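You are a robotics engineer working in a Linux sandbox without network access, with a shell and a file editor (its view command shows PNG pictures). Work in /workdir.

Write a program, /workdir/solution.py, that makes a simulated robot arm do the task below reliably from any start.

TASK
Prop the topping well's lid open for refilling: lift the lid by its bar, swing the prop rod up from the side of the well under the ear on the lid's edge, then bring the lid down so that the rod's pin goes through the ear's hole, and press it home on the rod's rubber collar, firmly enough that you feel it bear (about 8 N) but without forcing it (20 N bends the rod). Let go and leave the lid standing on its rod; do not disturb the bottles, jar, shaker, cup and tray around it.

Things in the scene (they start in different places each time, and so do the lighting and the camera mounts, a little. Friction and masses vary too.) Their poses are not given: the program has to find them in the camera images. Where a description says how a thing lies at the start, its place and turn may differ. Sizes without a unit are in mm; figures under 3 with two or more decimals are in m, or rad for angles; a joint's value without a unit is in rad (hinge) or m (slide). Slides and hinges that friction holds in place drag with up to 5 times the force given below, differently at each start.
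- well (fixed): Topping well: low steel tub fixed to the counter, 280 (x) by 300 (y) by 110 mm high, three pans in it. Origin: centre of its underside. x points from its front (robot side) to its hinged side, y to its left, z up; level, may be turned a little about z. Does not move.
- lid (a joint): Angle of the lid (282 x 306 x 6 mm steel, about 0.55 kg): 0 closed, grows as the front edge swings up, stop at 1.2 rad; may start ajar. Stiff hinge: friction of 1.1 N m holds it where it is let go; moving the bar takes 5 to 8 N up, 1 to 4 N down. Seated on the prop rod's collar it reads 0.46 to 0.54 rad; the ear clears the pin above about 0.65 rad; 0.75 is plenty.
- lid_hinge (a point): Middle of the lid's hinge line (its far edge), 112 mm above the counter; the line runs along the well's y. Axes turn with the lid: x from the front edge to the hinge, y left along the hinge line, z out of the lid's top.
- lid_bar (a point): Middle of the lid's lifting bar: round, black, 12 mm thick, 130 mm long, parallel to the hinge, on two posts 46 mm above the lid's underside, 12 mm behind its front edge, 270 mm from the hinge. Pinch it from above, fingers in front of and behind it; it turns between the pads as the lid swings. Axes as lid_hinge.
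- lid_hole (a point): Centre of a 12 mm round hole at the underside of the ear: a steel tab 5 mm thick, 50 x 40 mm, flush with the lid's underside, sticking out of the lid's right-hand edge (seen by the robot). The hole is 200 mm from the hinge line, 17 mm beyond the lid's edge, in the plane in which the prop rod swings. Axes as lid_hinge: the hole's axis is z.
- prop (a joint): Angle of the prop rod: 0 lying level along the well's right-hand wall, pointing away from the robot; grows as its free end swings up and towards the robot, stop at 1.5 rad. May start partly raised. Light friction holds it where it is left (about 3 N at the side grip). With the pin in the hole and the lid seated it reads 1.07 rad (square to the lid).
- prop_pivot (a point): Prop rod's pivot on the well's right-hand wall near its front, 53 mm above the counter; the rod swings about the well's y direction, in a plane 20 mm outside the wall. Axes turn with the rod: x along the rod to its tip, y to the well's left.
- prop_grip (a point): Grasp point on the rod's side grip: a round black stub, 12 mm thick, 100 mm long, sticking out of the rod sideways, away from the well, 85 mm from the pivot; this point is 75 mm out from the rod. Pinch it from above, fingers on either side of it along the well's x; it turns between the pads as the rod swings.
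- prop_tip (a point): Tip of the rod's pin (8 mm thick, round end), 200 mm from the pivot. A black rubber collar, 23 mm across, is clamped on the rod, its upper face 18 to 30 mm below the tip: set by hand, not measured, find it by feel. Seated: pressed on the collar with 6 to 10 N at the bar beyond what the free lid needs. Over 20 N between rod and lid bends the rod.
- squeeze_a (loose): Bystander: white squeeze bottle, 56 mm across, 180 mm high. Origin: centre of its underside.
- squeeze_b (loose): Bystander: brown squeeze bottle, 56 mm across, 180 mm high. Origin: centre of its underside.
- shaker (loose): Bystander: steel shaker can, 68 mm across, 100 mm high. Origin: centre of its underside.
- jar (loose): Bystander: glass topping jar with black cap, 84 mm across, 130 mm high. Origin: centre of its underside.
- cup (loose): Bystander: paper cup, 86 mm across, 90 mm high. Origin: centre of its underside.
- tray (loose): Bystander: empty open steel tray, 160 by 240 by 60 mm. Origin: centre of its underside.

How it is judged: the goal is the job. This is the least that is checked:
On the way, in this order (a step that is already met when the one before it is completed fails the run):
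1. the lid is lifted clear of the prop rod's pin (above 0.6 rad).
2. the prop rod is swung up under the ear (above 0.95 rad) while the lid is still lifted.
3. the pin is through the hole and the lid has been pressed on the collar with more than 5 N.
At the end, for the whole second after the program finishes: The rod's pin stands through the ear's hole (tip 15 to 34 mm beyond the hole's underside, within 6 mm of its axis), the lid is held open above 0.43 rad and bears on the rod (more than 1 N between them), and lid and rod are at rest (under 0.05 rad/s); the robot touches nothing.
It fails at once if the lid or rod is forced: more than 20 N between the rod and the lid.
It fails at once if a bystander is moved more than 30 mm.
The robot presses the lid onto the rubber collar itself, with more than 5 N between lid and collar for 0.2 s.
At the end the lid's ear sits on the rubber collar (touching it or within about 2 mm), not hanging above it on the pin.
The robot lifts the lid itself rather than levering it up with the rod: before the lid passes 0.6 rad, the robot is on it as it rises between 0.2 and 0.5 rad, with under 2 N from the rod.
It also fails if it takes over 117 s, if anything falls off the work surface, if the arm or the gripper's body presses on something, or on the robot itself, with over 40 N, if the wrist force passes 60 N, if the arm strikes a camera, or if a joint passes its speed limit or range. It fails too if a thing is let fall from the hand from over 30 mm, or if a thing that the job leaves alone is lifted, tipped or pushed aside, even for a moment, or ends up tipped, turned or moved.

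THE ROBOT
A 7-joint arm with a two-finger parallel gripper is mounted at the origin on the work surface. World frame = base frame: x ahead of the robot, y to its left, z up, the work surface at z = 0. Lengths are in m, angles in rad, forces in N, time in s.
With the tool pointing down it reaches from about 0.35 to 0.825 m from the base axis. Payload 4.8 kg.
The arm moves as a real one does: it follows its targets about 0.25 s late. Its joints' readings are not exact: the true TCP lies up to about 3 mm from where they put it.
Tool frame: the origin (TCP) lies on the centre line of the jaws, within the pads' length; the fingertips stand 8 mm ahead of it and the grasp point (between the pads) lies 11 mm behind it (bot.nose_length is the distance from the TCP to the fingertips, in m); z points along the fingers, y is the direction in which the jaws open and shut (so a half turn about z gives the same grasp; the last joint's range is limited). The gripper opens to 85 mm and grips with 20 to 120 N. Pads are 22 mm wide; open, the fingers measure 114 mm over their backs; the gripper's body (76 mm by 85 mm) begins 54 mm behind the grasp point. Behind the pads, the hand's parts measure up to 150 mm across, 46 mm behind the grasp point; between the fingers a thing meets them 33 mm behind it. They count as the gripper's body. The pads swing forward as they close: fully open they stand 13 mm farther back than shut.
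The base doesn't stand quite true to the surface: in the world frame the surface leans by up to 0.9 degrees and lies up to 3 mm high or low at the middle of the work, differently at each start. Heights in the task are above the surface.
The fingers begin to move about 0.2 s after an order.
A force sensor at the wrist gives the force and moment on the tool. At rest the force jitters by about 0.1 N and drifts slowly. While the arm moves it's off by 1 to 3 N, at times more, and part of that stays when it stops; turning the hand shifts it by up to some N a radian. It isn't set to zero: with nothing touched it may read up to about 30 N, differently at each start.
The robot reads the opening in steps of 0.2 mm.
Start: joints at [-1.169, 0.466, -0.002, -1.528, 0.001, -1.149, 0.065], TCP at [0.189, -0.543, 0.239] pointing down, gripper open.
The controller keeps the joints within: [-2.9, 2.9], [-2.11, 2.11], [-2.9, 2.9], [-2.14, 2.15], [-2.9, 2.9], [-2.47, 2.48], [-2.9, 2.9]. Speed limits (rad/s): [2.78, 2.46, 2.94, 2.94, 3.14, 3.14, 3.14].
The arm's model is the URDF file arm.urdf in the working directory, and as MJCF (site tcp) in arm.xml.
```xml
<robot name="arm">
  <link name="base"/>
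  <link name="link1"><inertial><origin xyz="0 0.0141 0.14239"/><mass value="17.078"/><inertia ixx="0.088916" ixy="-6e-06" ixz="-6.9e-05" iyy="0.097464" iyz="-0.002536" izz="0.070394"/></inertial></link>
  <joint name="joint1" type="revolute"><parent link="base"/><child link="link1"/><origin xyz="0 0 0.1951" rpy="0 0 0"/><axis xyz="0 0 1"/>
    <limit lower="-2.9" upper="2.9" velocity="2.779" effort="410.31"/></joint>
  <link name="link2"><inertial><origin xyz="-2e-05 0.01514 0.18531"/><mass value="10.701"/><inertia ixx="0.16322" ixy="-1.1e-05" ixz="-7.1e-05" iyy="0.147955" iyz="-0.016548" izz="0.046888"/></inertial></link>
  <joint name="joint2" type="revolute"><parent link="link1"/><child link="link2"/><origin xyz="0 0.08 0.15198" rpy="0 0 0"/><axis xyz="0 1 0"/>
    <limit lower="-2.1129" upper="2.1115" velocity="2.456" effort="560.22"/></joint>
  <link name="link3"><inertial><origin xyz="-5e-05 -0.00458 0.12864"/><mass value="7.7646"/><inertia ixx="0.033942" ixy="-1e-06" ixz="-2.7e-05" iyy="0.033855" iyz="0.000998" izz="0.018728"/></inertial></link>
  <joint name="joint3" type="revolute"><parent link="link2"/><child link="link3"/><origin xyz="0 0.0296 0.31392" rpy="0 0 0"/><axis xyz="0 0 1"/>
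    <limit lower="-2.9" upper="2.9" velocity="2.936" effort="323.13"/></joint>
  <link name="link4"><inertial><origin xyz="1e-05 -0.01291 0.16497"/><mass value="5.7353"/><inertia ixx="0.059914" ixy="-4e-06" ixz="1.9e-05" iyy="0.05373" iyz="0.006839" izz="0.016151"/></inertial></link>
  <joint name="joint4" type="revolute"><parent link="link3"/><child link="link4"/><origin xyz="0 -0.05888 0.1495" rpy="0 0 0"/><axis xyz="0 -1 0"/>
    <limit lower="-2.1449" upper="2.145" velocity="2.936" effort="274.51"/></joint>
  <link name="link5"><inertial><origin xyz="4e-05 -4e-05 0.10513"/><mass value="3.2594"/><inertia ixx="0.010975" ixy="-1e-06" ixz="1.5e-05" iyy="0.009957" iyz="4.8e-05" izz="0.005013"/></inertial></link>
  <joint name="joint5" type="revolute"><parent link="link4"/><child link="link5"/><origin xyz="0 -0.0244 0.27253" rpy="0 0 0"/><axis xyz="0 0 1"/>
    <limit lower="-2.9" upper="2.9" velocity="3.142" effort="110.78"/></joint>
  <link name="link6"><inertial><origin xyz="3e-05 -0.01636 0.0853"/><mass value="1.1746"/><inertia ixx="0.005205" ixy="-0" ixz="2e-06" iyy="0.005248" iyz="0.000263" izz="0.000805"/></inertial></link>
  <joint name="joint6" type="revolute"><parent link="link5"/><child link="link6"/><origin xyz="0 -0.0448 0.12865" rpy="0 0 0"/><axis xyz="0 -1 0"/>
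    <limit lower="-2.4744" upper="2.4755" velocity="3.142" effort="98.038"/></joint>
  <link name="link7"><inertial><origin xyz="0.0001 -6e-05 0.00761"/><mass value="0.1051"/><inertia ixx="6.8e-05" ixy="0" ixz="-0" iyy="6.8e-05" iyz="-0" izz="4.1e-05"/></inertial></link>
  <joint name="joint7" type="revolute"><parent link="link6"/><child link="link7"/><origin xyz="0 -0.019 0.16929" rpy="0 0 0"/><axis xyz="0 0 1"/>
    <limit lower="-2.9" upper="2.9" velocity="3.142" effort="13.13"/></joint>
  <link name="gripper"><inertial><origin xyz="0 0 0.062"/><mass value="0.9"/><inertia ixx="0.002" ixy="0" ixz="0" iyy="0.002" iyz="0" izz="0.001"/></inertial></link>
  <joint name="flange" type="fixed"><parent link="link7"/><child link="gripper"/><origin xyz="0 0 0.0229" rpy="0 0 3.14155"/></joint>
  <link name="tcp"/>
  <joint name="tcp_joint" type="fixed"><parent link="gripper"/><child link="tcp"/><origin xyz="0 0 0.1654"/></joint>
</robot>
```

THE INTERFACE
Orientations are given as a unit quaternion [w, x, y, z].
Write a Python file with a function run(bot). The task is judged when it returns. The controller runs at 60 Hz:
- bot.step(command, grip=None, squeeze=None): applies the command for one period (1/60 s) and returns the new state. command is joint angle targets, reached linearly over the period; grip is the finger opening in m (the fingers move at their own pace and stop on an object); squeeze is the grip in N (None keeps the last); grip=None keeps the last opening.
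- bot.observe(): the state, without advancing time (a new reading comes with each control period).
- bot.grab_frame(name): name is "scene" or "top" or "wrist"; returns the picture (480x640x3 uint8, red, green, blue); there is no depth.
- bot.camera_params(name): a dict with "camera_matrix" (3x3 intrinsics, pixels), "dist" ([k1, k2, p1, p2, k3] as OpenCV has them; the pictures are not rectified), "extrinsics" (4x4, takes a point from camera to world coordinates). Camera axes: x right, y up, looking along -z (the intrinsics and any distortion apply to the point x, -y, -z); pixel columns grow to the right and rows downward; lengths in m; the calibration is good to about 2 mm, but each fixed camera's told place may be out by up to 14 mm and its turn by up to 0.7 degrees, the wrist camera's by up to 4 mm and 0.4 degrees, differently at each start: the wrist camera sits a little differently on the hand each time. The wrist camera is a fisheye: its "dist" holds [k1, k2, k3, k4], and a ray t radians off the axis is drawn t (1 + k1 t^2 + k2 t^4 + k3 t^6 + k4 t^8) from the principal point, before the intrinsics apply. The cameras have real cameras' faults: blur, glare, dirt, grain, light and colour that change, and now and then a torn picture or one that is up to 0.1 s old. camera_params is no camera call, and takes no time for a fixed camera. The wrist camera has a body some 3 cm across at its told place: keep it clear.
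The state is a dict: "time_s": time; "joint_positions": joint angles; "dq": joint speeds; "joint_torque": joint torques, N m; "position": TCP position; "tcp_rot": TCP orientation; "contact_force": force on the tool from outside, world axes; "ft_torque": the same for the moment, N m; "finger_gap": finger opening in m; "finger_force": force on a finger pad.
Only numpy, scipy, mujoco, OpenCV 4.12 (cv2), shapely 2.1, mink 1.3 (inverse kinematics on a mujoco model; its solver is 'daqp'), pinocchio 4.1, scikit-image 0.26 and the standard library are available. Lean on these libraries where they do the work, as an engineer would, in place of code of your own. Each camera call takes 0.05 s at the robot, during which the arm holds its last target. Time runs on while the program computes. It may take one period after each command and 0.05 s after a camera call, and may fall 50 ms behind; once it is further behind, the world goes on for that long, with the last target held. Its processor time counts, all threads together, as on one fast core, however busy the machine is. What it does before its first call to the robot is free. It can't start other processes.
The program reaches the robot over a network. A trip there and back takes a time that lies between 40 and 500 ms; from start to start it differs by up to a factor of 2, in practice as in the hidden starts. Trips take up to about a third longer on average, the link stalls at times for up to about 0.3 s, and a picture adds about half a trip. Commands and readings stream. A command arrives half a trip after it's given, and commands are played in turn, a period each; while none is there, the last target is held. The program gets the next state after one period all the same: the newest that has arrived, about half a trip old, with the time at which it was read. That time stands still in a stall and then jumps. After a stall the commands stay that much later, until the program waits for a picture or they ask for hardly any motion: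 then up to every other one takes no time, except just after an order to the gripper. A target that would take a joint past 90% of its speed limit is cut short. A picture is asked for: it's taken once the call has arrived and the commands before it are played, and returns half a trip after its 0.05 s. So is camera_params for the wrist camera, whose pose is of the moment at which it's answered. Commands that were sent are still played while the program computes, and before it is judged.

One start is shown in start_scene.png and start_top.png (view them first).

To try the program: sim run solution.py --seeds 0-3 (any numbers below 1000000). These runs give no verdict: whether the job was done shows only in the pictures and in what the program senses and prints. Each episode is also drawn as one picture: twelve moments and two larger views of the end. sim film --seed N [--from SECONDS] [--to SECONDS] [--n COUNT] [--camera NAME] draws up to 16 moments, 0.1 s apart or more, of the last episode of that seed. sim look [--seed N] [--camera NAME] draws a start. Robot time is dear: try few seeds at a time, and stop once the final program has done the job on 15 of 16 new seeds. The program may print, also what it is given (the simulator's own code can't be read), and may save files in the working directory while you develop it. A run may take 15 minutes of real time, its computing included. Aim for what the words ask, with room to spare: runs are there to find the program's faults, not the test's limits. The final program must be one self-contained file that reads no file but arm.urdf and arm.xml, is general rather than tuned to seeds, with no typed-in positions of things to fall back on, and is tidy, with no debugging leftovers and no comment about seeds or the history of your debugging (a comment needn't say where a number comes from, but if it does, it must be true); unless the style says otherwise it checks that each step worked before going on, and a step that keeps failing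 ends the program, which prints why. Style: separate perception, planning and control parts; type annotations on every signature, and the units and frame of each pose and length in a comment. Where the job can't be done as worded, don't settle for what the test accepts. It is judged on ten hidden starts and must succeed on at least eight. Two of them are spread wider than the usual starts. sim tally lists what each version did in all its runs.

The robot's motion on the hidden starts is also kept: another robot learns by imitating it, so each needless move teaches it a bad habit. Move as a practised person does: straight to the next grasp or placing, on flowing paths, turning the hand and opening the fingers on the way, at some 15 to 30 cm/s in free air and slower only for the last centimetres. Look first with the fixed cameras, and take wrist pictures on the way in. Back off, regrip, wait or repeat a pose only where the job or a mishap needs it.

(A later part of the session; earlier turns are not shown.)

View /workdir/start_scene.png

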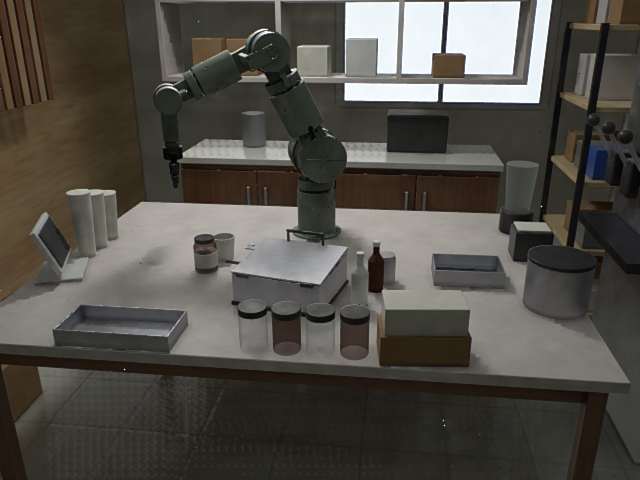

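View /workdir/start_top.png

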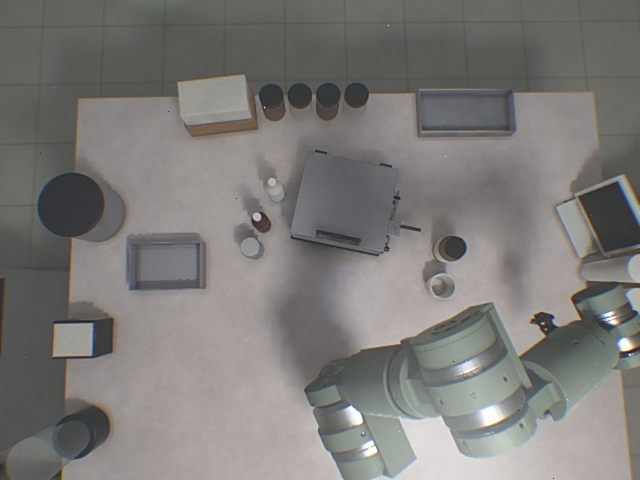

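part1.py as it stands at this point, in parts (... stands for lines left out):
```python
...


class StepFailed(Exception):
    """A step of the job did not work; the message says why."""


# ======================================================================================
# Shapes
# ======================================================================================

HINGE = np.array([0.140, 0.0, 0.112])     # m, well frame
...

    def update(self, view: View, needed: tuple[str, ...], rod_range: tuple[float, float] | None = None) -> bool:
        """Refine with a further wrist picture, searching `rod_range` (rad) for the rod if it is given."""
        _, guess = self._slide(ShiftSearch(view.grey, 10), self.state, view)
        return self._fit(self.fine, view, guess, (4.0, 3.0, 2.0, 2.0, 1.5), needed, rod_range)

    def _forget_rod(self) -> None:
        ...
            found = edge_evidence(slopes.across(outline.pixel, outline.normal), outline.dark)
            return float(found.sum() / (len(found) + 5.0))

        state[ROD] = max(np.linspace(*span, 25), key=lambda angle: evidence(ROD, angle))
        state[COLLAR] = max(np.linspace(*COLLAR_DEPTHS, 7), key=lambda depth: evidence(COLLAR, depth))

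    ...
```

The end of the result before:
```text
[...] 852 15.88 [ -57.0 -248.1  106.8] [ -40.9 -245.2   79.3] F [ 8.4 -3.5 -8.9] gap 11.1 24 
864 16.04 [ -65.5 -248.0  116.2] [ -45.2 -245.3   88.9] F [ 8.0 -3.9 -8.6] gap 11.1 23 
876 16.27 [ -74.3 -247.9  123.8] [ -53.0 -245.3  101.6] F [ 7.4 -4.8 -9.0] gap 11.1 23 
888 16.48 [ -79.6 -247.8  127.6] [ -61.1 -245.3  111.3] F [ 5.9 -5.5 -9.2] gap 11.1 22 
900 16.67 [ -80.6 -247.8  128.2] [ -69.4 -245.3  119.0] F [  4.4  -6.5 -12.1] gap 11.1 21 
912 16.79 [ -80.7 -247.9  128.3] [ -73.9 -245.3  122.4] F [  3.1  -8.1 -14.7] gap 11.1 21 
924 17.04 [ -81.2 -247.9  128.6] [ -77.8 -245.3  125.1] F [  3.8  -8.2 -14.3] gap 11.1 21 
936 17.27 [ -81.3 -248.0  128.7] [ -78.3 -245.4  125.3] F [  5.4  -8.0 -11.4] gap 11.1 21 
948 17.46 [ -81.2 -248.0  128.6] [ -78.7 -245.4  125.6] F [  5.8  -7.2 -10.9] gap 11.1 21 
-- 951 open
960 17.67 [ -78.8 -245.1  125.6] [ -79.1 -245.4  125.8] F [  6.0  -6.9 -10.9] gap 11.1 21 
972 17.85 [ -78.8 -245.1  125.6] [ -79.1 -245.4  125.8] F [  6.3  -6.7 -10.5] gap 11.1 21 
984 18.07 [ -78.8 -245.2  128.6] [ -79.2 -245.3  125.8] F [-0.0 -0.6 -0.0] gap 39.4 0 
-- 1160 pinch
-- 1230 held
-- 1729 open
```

```bash
cd /workdir; python - <<'E'
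s=open('part1.py').read()
s=s.replace('''    """A step of the job did not work; the message says why."""
''','''    """A step of the job did not work; the message says why."""


class LostGrasp(StepFailed):
    """A handle is not, or no longer, between the fingers; worth another look and another try."""
''')
s=s.replace('''        _, guess = self._slide(ShiftSearch(view.grey, 10), self.state, view)
''','''        if self.covariance[LID, LID] > 0.02 ** 2:
            guess = self._search_lid(view, 10, 0.02)
        else:
            _, guess = self._slide(ShiftSearch(view.grey, 10), self.state, view)
''')
s=s.replace("np.linspace(*span, 25), key","np.arange(*span, 0.015), key")
open('part1.py','w').write(s)

s=open('part2.py').read()
s=s.replace("ROD_RAISED = 1.068 ","ROD_RAISED = 1.066 ")
s=s.replace('''def beside_ear(place: Array) -> Array:
    """Corner (m, well frame) over the side grip at which the hand passes the raised lid; near `place` in x."""
    return np.array([place[0], SIDE_GRIP.place(0.0)[1] - 0.008, PIN_LOOK[2, 3] + 0.01])
''','''def beside_ear(x: float) -> Array:
    """Corner (m, well frame) over the side grip, at `x`, by which the hand clears the raised lid's ear."""
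    return np.array([x, SIDE_GRIP.place(0.0)[1] - 0.008, PIN_LOOK[2, 3] + 0.01])
''')
s=s[:s.index("# ======================================================================================\n# Control")]
s+='''# ======================================================================================
# Control
# ======================================================================================

ARM_LAG = 0.3            # s by which the arm trails its targets
BUMP_FORCE = 20.0        # N at the wrist in free air
JAM_FORCE = 54.0         # N at the wrist while holding a handle
SEAT_FORCE = 8.0         # N at the bar, beyond what the free lid needs
ENTRY_FORCE = 11.0       # N, likewise: the most for guiding the pin into the hole
TOUCH_FORCE = 1.5        # N, likewise: the least that counts as meeting the rod
SEAT_STIFFNESS = 5500.0  # N per m commanded at the bar, once the lid has met the rod
TRIES = 3


class FrictionLead:
    """Offsets of the joint targets that overcome the joints' friction while the hand is under load.

    Under load a joint that reverses falls behind its target, and that strains a firm grasp.
    """
    FRICTION = np.array([20.6, 30.0, 13.2, 22.2, 7.5, 5.7, 0.7])                   # N m, from logged torques
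    STIFFNESS = np.array([5800.0, 8400.0, 4400.0, 3600.0, 1550.0, 1300.0, 400.0])  # N m/rad, likewise

    def __init__(self, resting: Array) -> None:
        """`resting` is what the servos exert beyond gravity (N m) when the load begins."""
        self.resting = np.clip(resting, -self.FRICTION, self.FRICTION)
        self.wanted = self.resting

    def offsets(self, motion: Array) -> Array:
        """Offsets (rad) after the joints' planned `motion` (rad) of one period."""
        self.wanted = np.clip(self.wanted + 8.0 * self.STIFFNESS * motion, -self.FRICTION, self.FRICTION)
        return (self.wanted - self.resting) / self.STIFFNESS


class Arm:
    """Streams tool poses to the robot and keeps its readings."""

    def __init__(self, bot: Any) -> None:
        model = mujoco.MjModel.from_xml_path("arm.xml")
        self.bot = bot
        self.kinematics = mink.Configuration(model)
        # Place outweighs direction, so the hand leans a little where the elbow can fold no further.
        self.reach = mink.FrameTask("tcp", "site", position_cost=10.0, orientation_cost=0.3)
        self.elbow = mink.PostureTask(model, cost=np.array([0.0, 0.0, 0.1, 0.0, 0.0, 0.0, 0.0]))
        self.elbow.set_target(np.zeros(7))
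        self.limits = [mink.ConfigurationLimit(model, min_distance_from_limits=0.03)]
        self.reading = bot.observe()
        self.kinematics.update(self.reading["joint_positions"])
        self.target = self.tool                                          # m, world frame
        self.forces = deque([self.reading["contact_force"]], maxlen=12)  # N, world frame
        self.zero = self.forces[0]                                       # N, world frame
        self.stale = 0                                                   # periods without a new reading
        self.lead: FrictionLead | None = None

    @property
    def tool(self) -> Array:
        """Measured pose of the tool; m, world frame."""
        rotation = Rotation.from_quat(self.reading["tcp_rot"], scalar_first=True).as_matrix()
        return pose(rotation, self.reading["position"])

    @property
    def gap(self) -> float:
        """Finger opening, m."""
        return self.reading["finger_gap"]

    @property
    def force(self) -> Array:
        """Force on the tool over the last 0.1 s; N, world frame."""
        return np.mean(list(self.forces)[-6:], axis=0) - self.zero

    def tare(self) -> None:
        """Take the present force as that of touching nothing."""
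        self.zero = np.mean(self.forces, axis=0)

    def brace(self) -> None:
        """Lead the joints against their friction until `relax`."""
        model = self.kinematics.model
        data = mujoco.MjData(model)
        data.qpos[:] = self.reading["joint_positions"]
        mujoco.mj_forward(model, data)
        self.lead = FrictionLead(self.reading["joint_torque"] - data.qfrc_bias)

    def relax(self) -> None:
        self.lead = None

    def step(self, target: Array, grip: float | None = None, squeeze: float | None = None) -> None:
        """Command a tool pose (m, world frame), a finger opening (m) and a squeeze (N) for one period."""
        joints_before = self.kinematics.q
        self.reach.set_target(mink.SE3.from_matrix(target))
        for _ in range(2):
            rate = mink.solve_ik(self.kinematics, [self.reach, self.elbow], 1.0, "daqp", 1e-6, limits=self.limits)
            self.kinematics.integrate_inplace(rate, 1.0)
        if np.linalg.norm(self.reach.compute_error(self.kinematics)[:3]) > 0.003:
            raise StepFailed("the hand's path is out of the arm's reach")
        joints = self.kinematics.q
        if self.lead is not None:
            joints = joints + self.lead.offsets(joints - joints_before)
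        read_at, self.target = self.reading["time_s"], target
        self.reading = self.bot.step(joints, grip=grip, squeeze=squeeze)
        self.stale = self.stale + 1 if self.reading["time_s"] == read_at else 0
        self.forces.append(self.reading["contact_force"])

    def hold_until(self, done: Callable[[], bool], timeout: float) -> bool:
        """Keep the target until `done`, for `timeout` s at most."""
        for _ in range(round(timeout / PERIOD)):
            if done():
                return True
            self.step(self.target)
        return done()

    def hold(self, seconds: float) -> None:
        self.hold_until(lambda: False, seconds)

    def travel(self, vias: list[Array], goal: Array, grip: float | None = None) -> None:
        """Go through free air to pose `goal` by the points `vias` (m, world frame), setting the opening (m)."""
        for number, target in enumerate(flowing_path(self.target, vias, goal)):
            self.step(target, grip if number == 0 else None)
            # The first readings may still be those of the last grasp.
            if number * PERIOD > ARM_LAG and np.linalg.norm(self.force) > BUMP_FORCE:
                raise StepFailed("the hand met something on its way")


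class Cameras:
    """Takes pictures and pairs them with their cameras' poses."""

    def __init__(self, bot: Any, arm: Arm) -> None:
        self.bot, self.arm = bot, arm
        self.unused = {name: self._take_fixed(name) for name in ("top", "scene")}
        asked = bot.observe()["time_s"]
        self.lens = bot.camera_params("wrist")
        arm.reading = bot.observe()
        self.trip = float(np.clip(arm.reading["time_s"] - asked, 0.15, 0.6))   # s, to the robot and back
        self.mount = np.linalg.inv(arm.tool) @ self.lens["extrinsics"]         # m, tool frame

    def _grey(self, name: str) -> Array:
        return cv2.cvtColor(self.bot.grab_frame(name), cv2.COLOR_RGB2GRAY).astype(np.float32)

    def _take_fixed(self, name: str) -> View:
        lens = self.bot.camera_params(name)
        return View(self._grey(name), lens["camera_matrix"], lens["dist"], lens["extrinsics"])

    def fixed(self, name: str) -> View:
        """A picture from a fixed camera that has not been handed out before."""
        return self.unused.pop(name, None) or self._take_fixed(name)

    def wrist(self) -> View:
        """A wrist picture, taken once the arm has caught up with its target."""
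        self.arm.hold(ARM_LAG + 0.15)
        grey = self._grey("wrist")
        self.arm.reading = self.bot.observe()
        tool = self.arm.tool
        return View(grey, self.lens["camera_matrix"], self.lens["dist"], tool @ self.mount, tool, self.arm.gap)


class Hold:
    """The hand on a handle, turning its part about the hinge."""
    GIVE = 0.00006      # m per N of strain, in one delay
    SLACK = 7.0         # N of strain that is not given way to
    MAX_GIVE = 0.012    # m

    def __init__(self, arm: Arm, handle: Handle, well: Array, angle: float, trip: float) -> None:
        """`well` is the well's pose (m, world frame), `angle` the part's (rad), `trip` the link's round trip (s)."""
        self.arm, self.handle, self.well, self.angle = arm, handle, well, angle
        self.to_well = np.linalg.inv(well)
        self.offset = np.zeros(3)   # m, well frame: the hand off its planned arc
        self.sent = [angle]         # rad, one a period
        self.delay = round((1.3 * trip + ARM_LAG) / PERIOD)   # periods from a command to its reading

    @property
    def felt_angle(self) -> float:
        """The part's angle (rad) by where the jaws are."""
        between_pads = apply(self.to_well @ self.arm.tool, (self.offset[2] - self.handle.depth) * EZ)
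        return self.handle.angle_at(between_pads[0] + self.handle.play)

    @property
    def under_way(self) -> float:
        """Turn (rad) that has been commanded but cannot show in the readings yet."""
        return self.angle - self.sent[max(0, len(self.sent) - 1 - self.delay - self.arm.stale)]

    @property
    def force(self) -> Array:
        """Force of the handle on the hand; N, well frame."""
        return self.arm.force @ self.well[:3, :3]

    def close(self) -> None:
        """Close the jaws once they are centred on the handle."""
        def centred() -> bool:
            miss = (self.arm.reading["position"] - self.arm.target[:3, 3]) @ self.well[:3, :3]   # m, well frame
            return abs(miss[0]) < 0.0012 and np.linalg.norm(miss) < 0.004

        self.arm.hold_until(centred, 2.0)
        self.arm.tare()
        self.arm.step(self.arm.target, self.handle.grip, self.handle.squeeze)
        self.arm.hold_until(lambda: self.arm.gap < self.handle.width + 0.001, 2.5)
        self.arm.hold(0.1)
        if abs(self.arm.gap - self.handle.width) > 0.004:
            raise LostGrasp(f"the {self.handle.name} is not between the fingers")

    def open(self) -> float:
        """Let go; returns the angle (rad) at which the part is left."""
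        self.arm.relax()
        self.arm.step(self.arm.target, OPENING)
        for _ in range(round(2.5 / PERIOD)):
            angle = self.felt_angle
            self.arm.step(self.arm.target)
            if self.arm.gap > self.handle.width + 0.002:
                return angle
        raise StepFailed("the fingers do not open")

    def _command(self, angle: float) -> None:
        """Command the part to `angle` (rad) for one period."""
        if np.linalg.norm(self.force) > JAM_FORCE:
            raise LostGrasp(f"the {self.handle.name} is jammed in the fingers")
        if self.arm.gap < HANDLE_RADIUS:
            raise LostGrasp(f"the {self.handle.name} slipped out of the fingers")
        self.angle = angle
        self.sent.append(angle)
        self.arm.step(self.well @ pose(np.eye(3), self.offset) @ self.handle.grasp(angle))

    def _turn(self, angle: float) -> None:
        """One period of turning to `angle` (rad) in a firm pinch, giving way to what only strains the hinge."""
        force, tangent = self.force, self.handle.tangent(self.felt_angle)
        strain = force - (force @ tangent) * tangent
        if self.arm.stale < 4:
            self.offset += self.GIVE / self.delay * unit(strain) * max(0.0, np.linalg.norm(strain) - self.SLACK)
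        # A rising handle rolls down one pad; unless the hand rises by that much more, it wedges.
        self.offset[2] += 0.9 * HANDLE_RADIUS * max(0.0, angle - self.angle)
        self.offset = np.clip(self.offset, -self.MAX_GIVE, self.MAX_GIVE)
        self._command(angle)

    def swing_to(self, goal: float) -> None:
        """Command the part along its arc to the angle `goal` (rad), more slowly while the force is high."""
        start, clock = self.angle, 0.0
        shares = progress(abs(goal - start) * self.handle.lever, self.handle.speed, ramp=0.7)
        self.arm.brace()
        while clock < len(shares) - 1:
            clock += np.interp(np.linalg.norm(self.force), (32.0, 45.0), (1.0, 0.2))
            self._turn(start + np.interp(clock, np.arange(len(shares)), shares) * (goal - start))

    def ease_to(self, goal: float, sense: float, tolerance: float) -> None:
        """After a swing in the direction `sense`, go on until the part rests within `tolerance` of `goal` (rad)."""
        for _ in range(round(10.0 / PERIOD)):
            short, under_way = sense * (goal - self.felt_angle), sense * self.under_way
            if short >= tolerance or abs(under_way) >= 1.5 * tolerance:
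                self._turn(self.angle + sense * 5.0 * max(0.0, short - under_way) * PERIOD)
            elif short > -1.5 * tolerance:
                return
            else:
                sense = -sense
        raise LostGrasp(f"the {self.handle.name} does not come to its place")

    def press_home(self, collar_depth: float) -> float | None:
        """Lower the lid over the pin until it bears on the collar, seen about `collar_depth` m below the tip.

        Wherever the lid may meet the rod the hand creeps, so slowly that the travel under way cannot
        build up more than the allowed force. Returns the force borne (N at the bar), or None if the
        pin's tip stops the lid.
        """
        lever, rate, borne_for = self.handle.lever, 0.0, 0.0                    # m, rad/s, s
        stiffness = SEAT_STIFFNESS * lever                                      # N/rad
        tip, collar = lid_angle_meeting(0.0), lid_angle_meeting(collar_depth)   # rad
        tip_doubt, collar_doubt = 0.003 / lever, 0.004 / lever                  # rad
        angles = deque([self.felt_angle], maxlen=10)                            # rad
        free_pushes: deque[float] = deque(maxlen=50)                            # N, while the lid sinks freely
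        for _ in range(round(30.0 / PERIOD)):
            angle = self.felt_angle
            if angle < SEATED_RANGE[0]:
                raise StepFailed("the lid sinks without meeting the rod's collar")
            angles.append(angle)
            push = float(self.force @ self.handle.tangent(angle))
            sinking = angles[0] - angle > 0.0003 / lever and angle < self.sent[0] - 0.03
            if sinking and (angle > tip + tip_doubt or collar + collar_doubt < angle < tip - 2 * tip_doubt):
                free_pushes.append(push)
            free = float(np.median(free_pushes)) if free_pushes else push
            bearing = push - free
            borne_for = borne_for + PERIOD if bearing > SEAT_FORCE - 1.2 else 0.0
            if borne_for > 0.3 and angle < SEATED_RANGE[1]:
                return bearing
            if borne_for > 1.2:
                return None

            if angle > tip - tip_doubt:
                slow_from, allowed = tip + tip_doubt, ENTRY_FORCE
            else:
                slow_from, allowed = collar + collar_doubt, SEAT_FORCE
            trailing = self.handle.play / lever / self.handle.tangent(angle)[0] + 0.5 * max(free, 0.0) / stiffness
            creep = (allowed - TOUCH_FORCE) / stiffness / (self.delay * PERIOD)
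            approach = 5.0 * max(0.0, self.angle + trailing - slow_from)
            rate = min(rate + 0.5 * PERIOD, self.handle.speed / lever, creep + approach)
            if bearing > 2 * TOUCH_FORCE or angle < slow_from + 0.01 and (bearing > TOUCH_FORCE or self.arm.stale > 6):
                rate = min(rate, 4.0 * max(0.0, 0.7 * (allowed - bearing) / stiffness + self.under_way))
            # The hand sinks a little faster than the bar, so that the pad's friction drags it down.
            self.offset[2] -= 4 * HANDLE_RADIUS * rate * PERIOD
            self._command(self.angle - rate * PERIOD)
        raise StepFailed("the lid does not come to bear on the rod")


# ======================================================================================
# The job
# ======================================================================================

class Job:
    """The steps of the job in their order, each checked before the next."""

    def __init__(self, bot: Any) -> None:
        self.tracker = WellTracker()
        self.arm = Arm(bot)
        self.cameras = Cameras(bot, self.arm)

    def angle(self, handle: Handle) -> float:
        """Estimated angle (rad) of the handle's part."""
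        return max(0.0, self.tracker.state[handle.joint])

    def over(self, handle: Handle, height: float) -> Array:
        """The point (m, well frame) `height` m over the handle's grasp."""
        return handle.grasp(self.angle(handle))[:3, 3] + height * EZ

    def go(self, vias: list[Array], goal: Array, grip: float | None = None) -> None:
        """Travel to the tool pose `goal` by the points `vias` (m, well frame), setting the opening `grip` (m)."""
        well = self.tracker.well
        self.arm.travel([apply(well, via) for via in vias], well @ goal, grip)

    def look(self, vias: list[Array], place: Array, fit: Callable[[View], bool], what: str) -> None:
        """Go to the tool pose `place` by `vias` (m, well frame) and fit a wrist picture; if need be, from higher up."""
        for attempt in range(TRIES):
            self.go([] if attempt else vias, pose(np.eye(3), attempt * np.array([0.0, -0.01, 0.02])) @ place)
            if fit(self.cameras.wrist()):
                return
        raise StepFailed(f"the wrist camera cannot make out {what}")

    def reach_for(self, handle: Handle, vias: list[Array]) -> Hold:
        """Bring the open fingers around a handle by the points `vias` (m, well frame)."""
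        self.go(vias, handle.grasp(self.angle(handle)), OPENING)
        return Hold(self.arm, handle, self.tracker.well, self.angle(handle), self.cameras.trip)

    def find_well(self) -> None:
        if not any(self.tracker.find_in_top_view(self.cameras.fixed("top")) for _ in range(TRIES)):
            raise StepFailed("the top camera cannot find the well")
        # Should this fail, the wrist camera finds the lid's angle alone, if less exactly.
        self.tracker.find_lid_in_side_view(self.cameras.fixed("scene"))
        self.look([], WELL_LOOK, self.tracker.find_in_wrist_view, "the lid and its bar")

    def lift_lid(self, vias: list[Array]) -> None:
        """Take the bar by way of `vias` (m, well frame) and leave the lid clear of the pin."""
        for _ in range(TRIES):
            hold = self.reach_for(LID_BAR, vias)
            try:
                hold.close()
                hold.swing_to(LID_RAISED)
                if not self.arm.hold_until(lambda: hold.felt_angle > LID_CLEAR + 0.02, 1.5):
                    hold.ease_to(LID_RAISED, 1.0, 0.02)
                self.tracker.assume(LID, hold.open() - 0.003, 0.006)
                return
            except LostGrasp as mishap:
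                print(f"Trying again: {mishap}.")
                left_at = hold.open()
            self.tracker.assume(LID, (hold.sent[0] + left_at) / 2, 0.03 + abs(left_at - hold.sent[0]) / 6)
            place = WELL_LOOK.copy()
            place[2, 3] = max(place[2, 3], LID_BAR.place(left_at)[2] + 0.12)
            self.look([LID_BAR.place(left_at) + 0.12 * EZ], place,
                      lambda view: self.tracker.update(view, ("lid", "ear")), "the lid")
            vias = [self.over(LID_BAR, 0.11)]
        raise StepFailed("the lid cannot be lifted by its bar")

    def look_at_grip(self) -> None:
        self.look([self.over(LID_BAR, 0.07), beside_ear(GRIP_LOOK[0, 3])], GRIP_LOOK,
                  lambda view: self.tracker.update(view, ("grip",), ROD_START_RANGE), "the rod's side grip")

    def look_at_pin(self, vias: list[Array], angle: float, doubt: float) -> None:
        """Go by `vias` (m, well frame) and measure the rod, which is within `doubt` of `angle` (rad)."""
        self.tracker.assume(ROD, angle, doubt / 2)
        span = (angle - doubt, angle + doubt)
        self.look(vias, PIN_LOOK, lambda view: self.tracker.update(view, ("grip", "collar"), span), "the raised rod")
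        if self.angle(LID_BAR) < LID_CLEAR:
            raise StepFailed("the lid has not stayed up")

    def rod_is_set(self) -> bool:
        return abs(self.angle(SIDE_GRIP) - ROD_RAISED) < ROD_TOLERANCE

    def set_rod(self, vias: list[Array]) -> None:
        """Take the side grip by way of `vias` (m, well frame) and swing the pin into line with the hole."""
        bias = 0.0   # rad by which the jaws' place has overstated the rod's angle
        for _ in range(TRIES):
            hold, doubt = self.reach_for(SIDE_GRIP, vias), 0.06
            sense = np.sign(ROD_RAISED - hold.angle)
            try:
                hold.close()
                hold.swing_to(ROD_RAISED + bias - 0.008 * sense)
                hold.ease_to(ROD_RAISED + bias, sense, 0.004)
                left_at = expected = hold.open()
            except LostGrasp as mishap:
                print(f"Trying again: {mishap}.")
                left_at = hold.open()
                expected, doubt = (hold.sent[0] + left_at) / 2, 0.2 + abs(left_at - hold.sent[0]) / 2
            self.look_at_pin([beside_ear(SIDE_GRIP.place(left_at)[0])], expected, doubt)
            if self.rod_is_set():
                return
            bias = float(np.clip(left_at - self.angle(SIDE_GRIP), -0.03, 0.03)) if left_at == expected else 0.0
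            vias = [beside_ear(self.over(SIDE_GRIP, 0.0)[0])]
        raise StepFailed("the pin cannot be lined up with the hole")

    def seat_lid(self) -> float | None:
        """Bring the lid down and let go; returns the force it bore (N at the bar), or None if the pin missed."""
        hold = self.reach_for(LOOSE_BAR, [self.over(LID_BAR, 0.09)])
        hold.close()
        borne = hold.press_home(self.tracker.state[COLLAR])
        self.tracker.assume(LID, hold.open(), 0.006)
        return borne

    def run(self) -> None:
        self.find_well()
        self.lift_lid([self.over(LID_BAR, 0.09)])
        self.look_at_grip()
        self.set_rod([self.over(SIDE_GRIP, 0.05)])
        for _ in range(TRIES):
            borne = self.seat_lid()
            if borne is not None:
                self.go([], pose(HAND_DOWN, self.over(LID_BAR, 0.08)))
                print(f"Done: the lid stands on its rod at {self.angle(LID_BAR):.3f} rad, pressed with {borne:.1f} N.")
                return
            print("Trying again: the pin met the ear beside its hole.")
            self.lift_lid([])
            self.look_at_pin([self.over(LID_BAR, 0.09)], ROD_RAISED, 0.12)
            if not self.rod_is_set():
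                self.set_rod([beside_ear(self.over(SIDE_GRIP, 0.0)[0])])
        raise StepFailed("the pin does not go through the hole")


def run(bot: Any) -> None:
    job = Job(bot)
    try:
        job.run()
    except StepFailed as failure:
        job.arm.relax()
        bot.step(job.arm.reading["joint_positions"], grip=OPENING)
        print(f"Stopped: {failure}.")
'''
s=s.replace('''
    def above(self, angle: float, height: float) -> Array:
        """The point (m, well frame) `height` m over the grasp at an angle (rad)."""
        return self.grasp(angle)[:3, 3] + height * EZ
''','')
s=s.replace('''    def place(self, angle: float) -> Array:''','''    @property
    def width(self) -> float:
        """Finger opening (m) while the handle is held."""
        return max(self.grip, 2 * HANDLE_RADIUS)

    @property
    def play(self) -> float:
        """How far (m, along the well's x) the handle is off the jaws' centre when the rear pad pushes it."""
        return self.width / 2 - HANDLE_RADIUS

    def place(self, angle: float) -> Array:''')
s=s.replace("LID_CLEAR = 0.68        # rad: the least at which the rod is swung under the ear","LID_CLEAR = 0.68        # rad: the least that leaves the pin room to spare under the ear")
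open('part2.py','w').write(s)
E
cat >> devwrap.py <<'E'
_bot = []
def _wrap(cls, name):
    f = getattr(cls, name)
    def g(self, *a, **k):
        self.arm.bot.mark(name); r = f(self, *a, **k)
        if name == 'open': print(f'  left {self.handle.name} at {r:.4f}')
        if name == 'press_home': print(f'  collar predicted {lid_angle_meeting(a[0]):.4f} trip-delay {self.delay}')
        if name == 'look': print('  look', self.tracker.state[:9])
        return r
    setattr(cls, name, g)
for _n in ('close', 'open', 'swing_to', 'ease_to', 'press_home'): _wrap(Hold, _n)
_wrap(Job, 'look')
E
cat > sm.py <<'E'
import sys,pickle,glob,os,numpy as np
import part1 as S
for f in sorted(glob.glob('d/r*.pkl'),key=os.path.getmtime)[-int(sys.argv[1]):]:
    d=pickle.load(open(f,'rb'));L=[x[2] for x in d['log']];W=S.well_pose(d['fits'][-1][2]);F=np.array([s['contact_force'] for s in L])@W[:3,:3]
    F=np.array([F[max(0,i-2):i+1].mean(0) for i in range(len(F))]);P=S.apply(np.linalg.inv(W),np.array([s['position'] for s in L]));M=d['marks']+[(len(L),'end')];o=f[3:-4]+' '+''.join('TF'[not x[1]] for x in d['fits'])
    for k,(i,m) in enumerate(M[:-1]):
        j=M[k+1][0];dur=(j-i)/60
        if m=='close':
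            g=[n for n in range(i,j) if d['log'][n][1] is not None][0];z=F[g];o+=f' | c{dur:.1f}s {np.linalg.norm(F[i:j]-z,axis=1).max():.0f}N'
        if m in('swing_to','ease_to'): o+=f' {m[0]}{dur:.1f}s {np.linalg.norm(F[i:j+(35 if M[k+1][1]=="open" else 0)]-z,axis=1).max():.0f}N'
        if m=='press_home':
            a=np.arccos((.14-P[i:j+40,0]-.0025)/.2739);ph=a-.1688;Ft=(F[i:j+40,0]-z[0])*np.sin(a)+(F[i:j+40,2]-z[2])*np.cos(a);w=(ph<.585)&(ph>.55);fr=np.median(Ft[w]) if w.any() else np.median(Ft[ph<.7]);b=Ft-fr;e=(ph<.625)&(ph>.57)
            o+=f' p{dur:.1f}s |F|{np.linalg.norm(F[i:j]-z,axis=1).max():.0f} free {fr:.1f} entry {b[e].max():.1f} peak {b.max():.1f} t>5.5 {(b>5.5).sum()/60:.1f}'
    print(o,'j4',round(min(s['joint_positions'][3] for s in L),2))
E
cat part1.py part2.py devwrap.py > dev.py; sim run dev.py --seeds 6,11,20,33 | grep -v drawn; python sm.py 4
```

```text
seed 6: ran (40.59 s, 0.43 s of it while the program computed)
  peaks (forces smoothed over 0.04 s; joint_speed as a share of its limit): {'wrist_N': 31.47, 'joint_speed': 0.25}
  printed:
      look [ 0.5991  0.0377 -0.0005  0.0015  0.0084 -0.0665  0.0109  0.1226  0.0241]
      left lid's bar at 0.7356
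      look [ 0.5989  0.0375 -0.0004  0.001   0.0096 -0.065   0.7326  0.118   0.0239]
      left rod's side grip at 1.0663
      look [ 0.5986  0.0376  0.0001  0.0013  0.0108 -0.0644  0.7364  1.0541  0.0239]
      left rod's side grip at 1.0787
      look [ 0.5985  0.0376  0.0003  0.0014  0.0108 -0.0641  0.7365  1.0702  0.0239]
      collar predicted 0.4982 trip-delay 32
      left lid's bar at 0.4976
    Done: the lid stands on its rod at 0.498 rad, pressed with 8.2 N.
    log 381115_19285
seed 11: ran (45.88 s, 0.43 s of it while the program computed)
  peaks (forces smoothed over 0.04 s; joint_speed as a share of its limit): {'wrist_N': 26.2, 'joint_speed': 0.3}
  printed:
      look [ 0.559  -0.0337 -0.0027 -0.      0.0015 -0.2388  0.0876  0.0641  0.0269]
      left lid's bar at 0.7356
      look [ 0.5595 -0.0334 -0.0032 -0.0009  0.0008 -0.236   0.7326  0.0248  0.0253]
      left rod's side grip at 1.0728
      look [ 0.5595 -0.0333 -0.003  -0.0032  0.0024 -0.2358  0.737   1.0888  0.0251]
      left rod's side grip at 1.0507
      look [ 0.5595 -0.0333 -0.003  -0.0032  0.0024 -0.2359  0.7372  1.0661  0.0251]
      collar predicted 0.4922 trip-delay 43
      left lid's bar at 0.4914
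    Done: the lid stands on its rod at 0.491 rad, pressed with 7.9 N.
    log 324532_19288
seed 20: ran (34.08 s, 0.44 s of it while the program computed)
  peaks (forces smoothed over 0.04 s; joint_speed as a share of its limit): {'wrist_N': 29.49, 'joint_speed': 0.25}
  printed:
      look [ 0.5556  0.1433  0.0002 -0.0056 -0.0021  0.0066  0.0868  0.0452  0.03  ]
      left lid's bar at 0.7271
      look [ 0.5553  0.1441 -0.0001 -0.0049 -0.0022  0.0088  0.7241  0.0157  0.0286]
      left rod's side grip at 1.0680
      look [ 0.5551  0.1442 -0.0002 -0.0066  0.0001  0.0091  0.7325  1.0718  0.0286]
      collar predicted 0.4746 trip-delay 30
      left lid's bar at 0.4633
    Done: the lid stands on its rod at 0.463 rad, pressed with 7.7 N.
    log 349806_19276
seed 33: ran (34.89 s, 0.47 s of it while the program computed)
  peaks (forces smoothed over 0.04 s; joint_speed as a share of its limit): {'wrist_N': 27.64, 'joint_speed': 0.27}
  printed:
      look [ 0.58   -0.0125 -0.0026 -0.0033  0.005  -0.1279  0.0309  0.2432  0.022 ]
      left lid's bar at 0.7225
      look [ 0.5796 -0.0126 -0.0024 -0.004   0.0083 -0.1274  0.7195  0.1969  0.0206]
      left rod's side grip at 1.0665
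      look [ 0.5795 -0.0125 -0.0021 -0.0032  0.0096 -0.127   0.722   1.0665  0.0207]
      collar predicted 0.5146 trip-delay 41
      left lid's bar at 0.5133
    Done: the lid stands on its rod at 0.513 rad, pressed with 7.0 N.
    log 378165_19277
4 run
349806_19276 TTTTT | c1.1s 40N s2.7s 25N | c1.2s 4N s2.1s 25N e0.7s 19N | c1.1s 3N p9.0s |F|23 free 2.4 entry 0.2 peak 7.9 t>5.5 0.8 j4 -1.95
378165_19277 TTTTT | c1.1s 39N s3.0s 19N | c1.4s 4N s1.9s 22N e1.2s 18N | c1.1s 2N p9.5s |F|29 free 1.5 entry 0.5 peak 7.0 t>5.5 1.7 j4 -1.97
381115_19285 TTTTTT | c1.2s 33N s2.9s 32N | c1.2s 16N s2.0s 14N e1.1s 11N | c1.2s 9N s1.1s 10N e0.6s 14N | c1.2s 2N p7.8s |F|31 free 1.9 entry 0.2 peak 8.3 t>5.5 0.8 j4 -1.91
324532_19288 TTTTTT | c1.5s 5N s2.8s 22N | c1.6s 15N s2.1s 20N e1.3s 27N | c1.7s 16N s1.1s 16N e1.2s 16N | c1.4s 2N p9.3s |F|25 free 2.5 entry 0.1 peak 7.7 t>5.5 1.1 j4 -1.99
```

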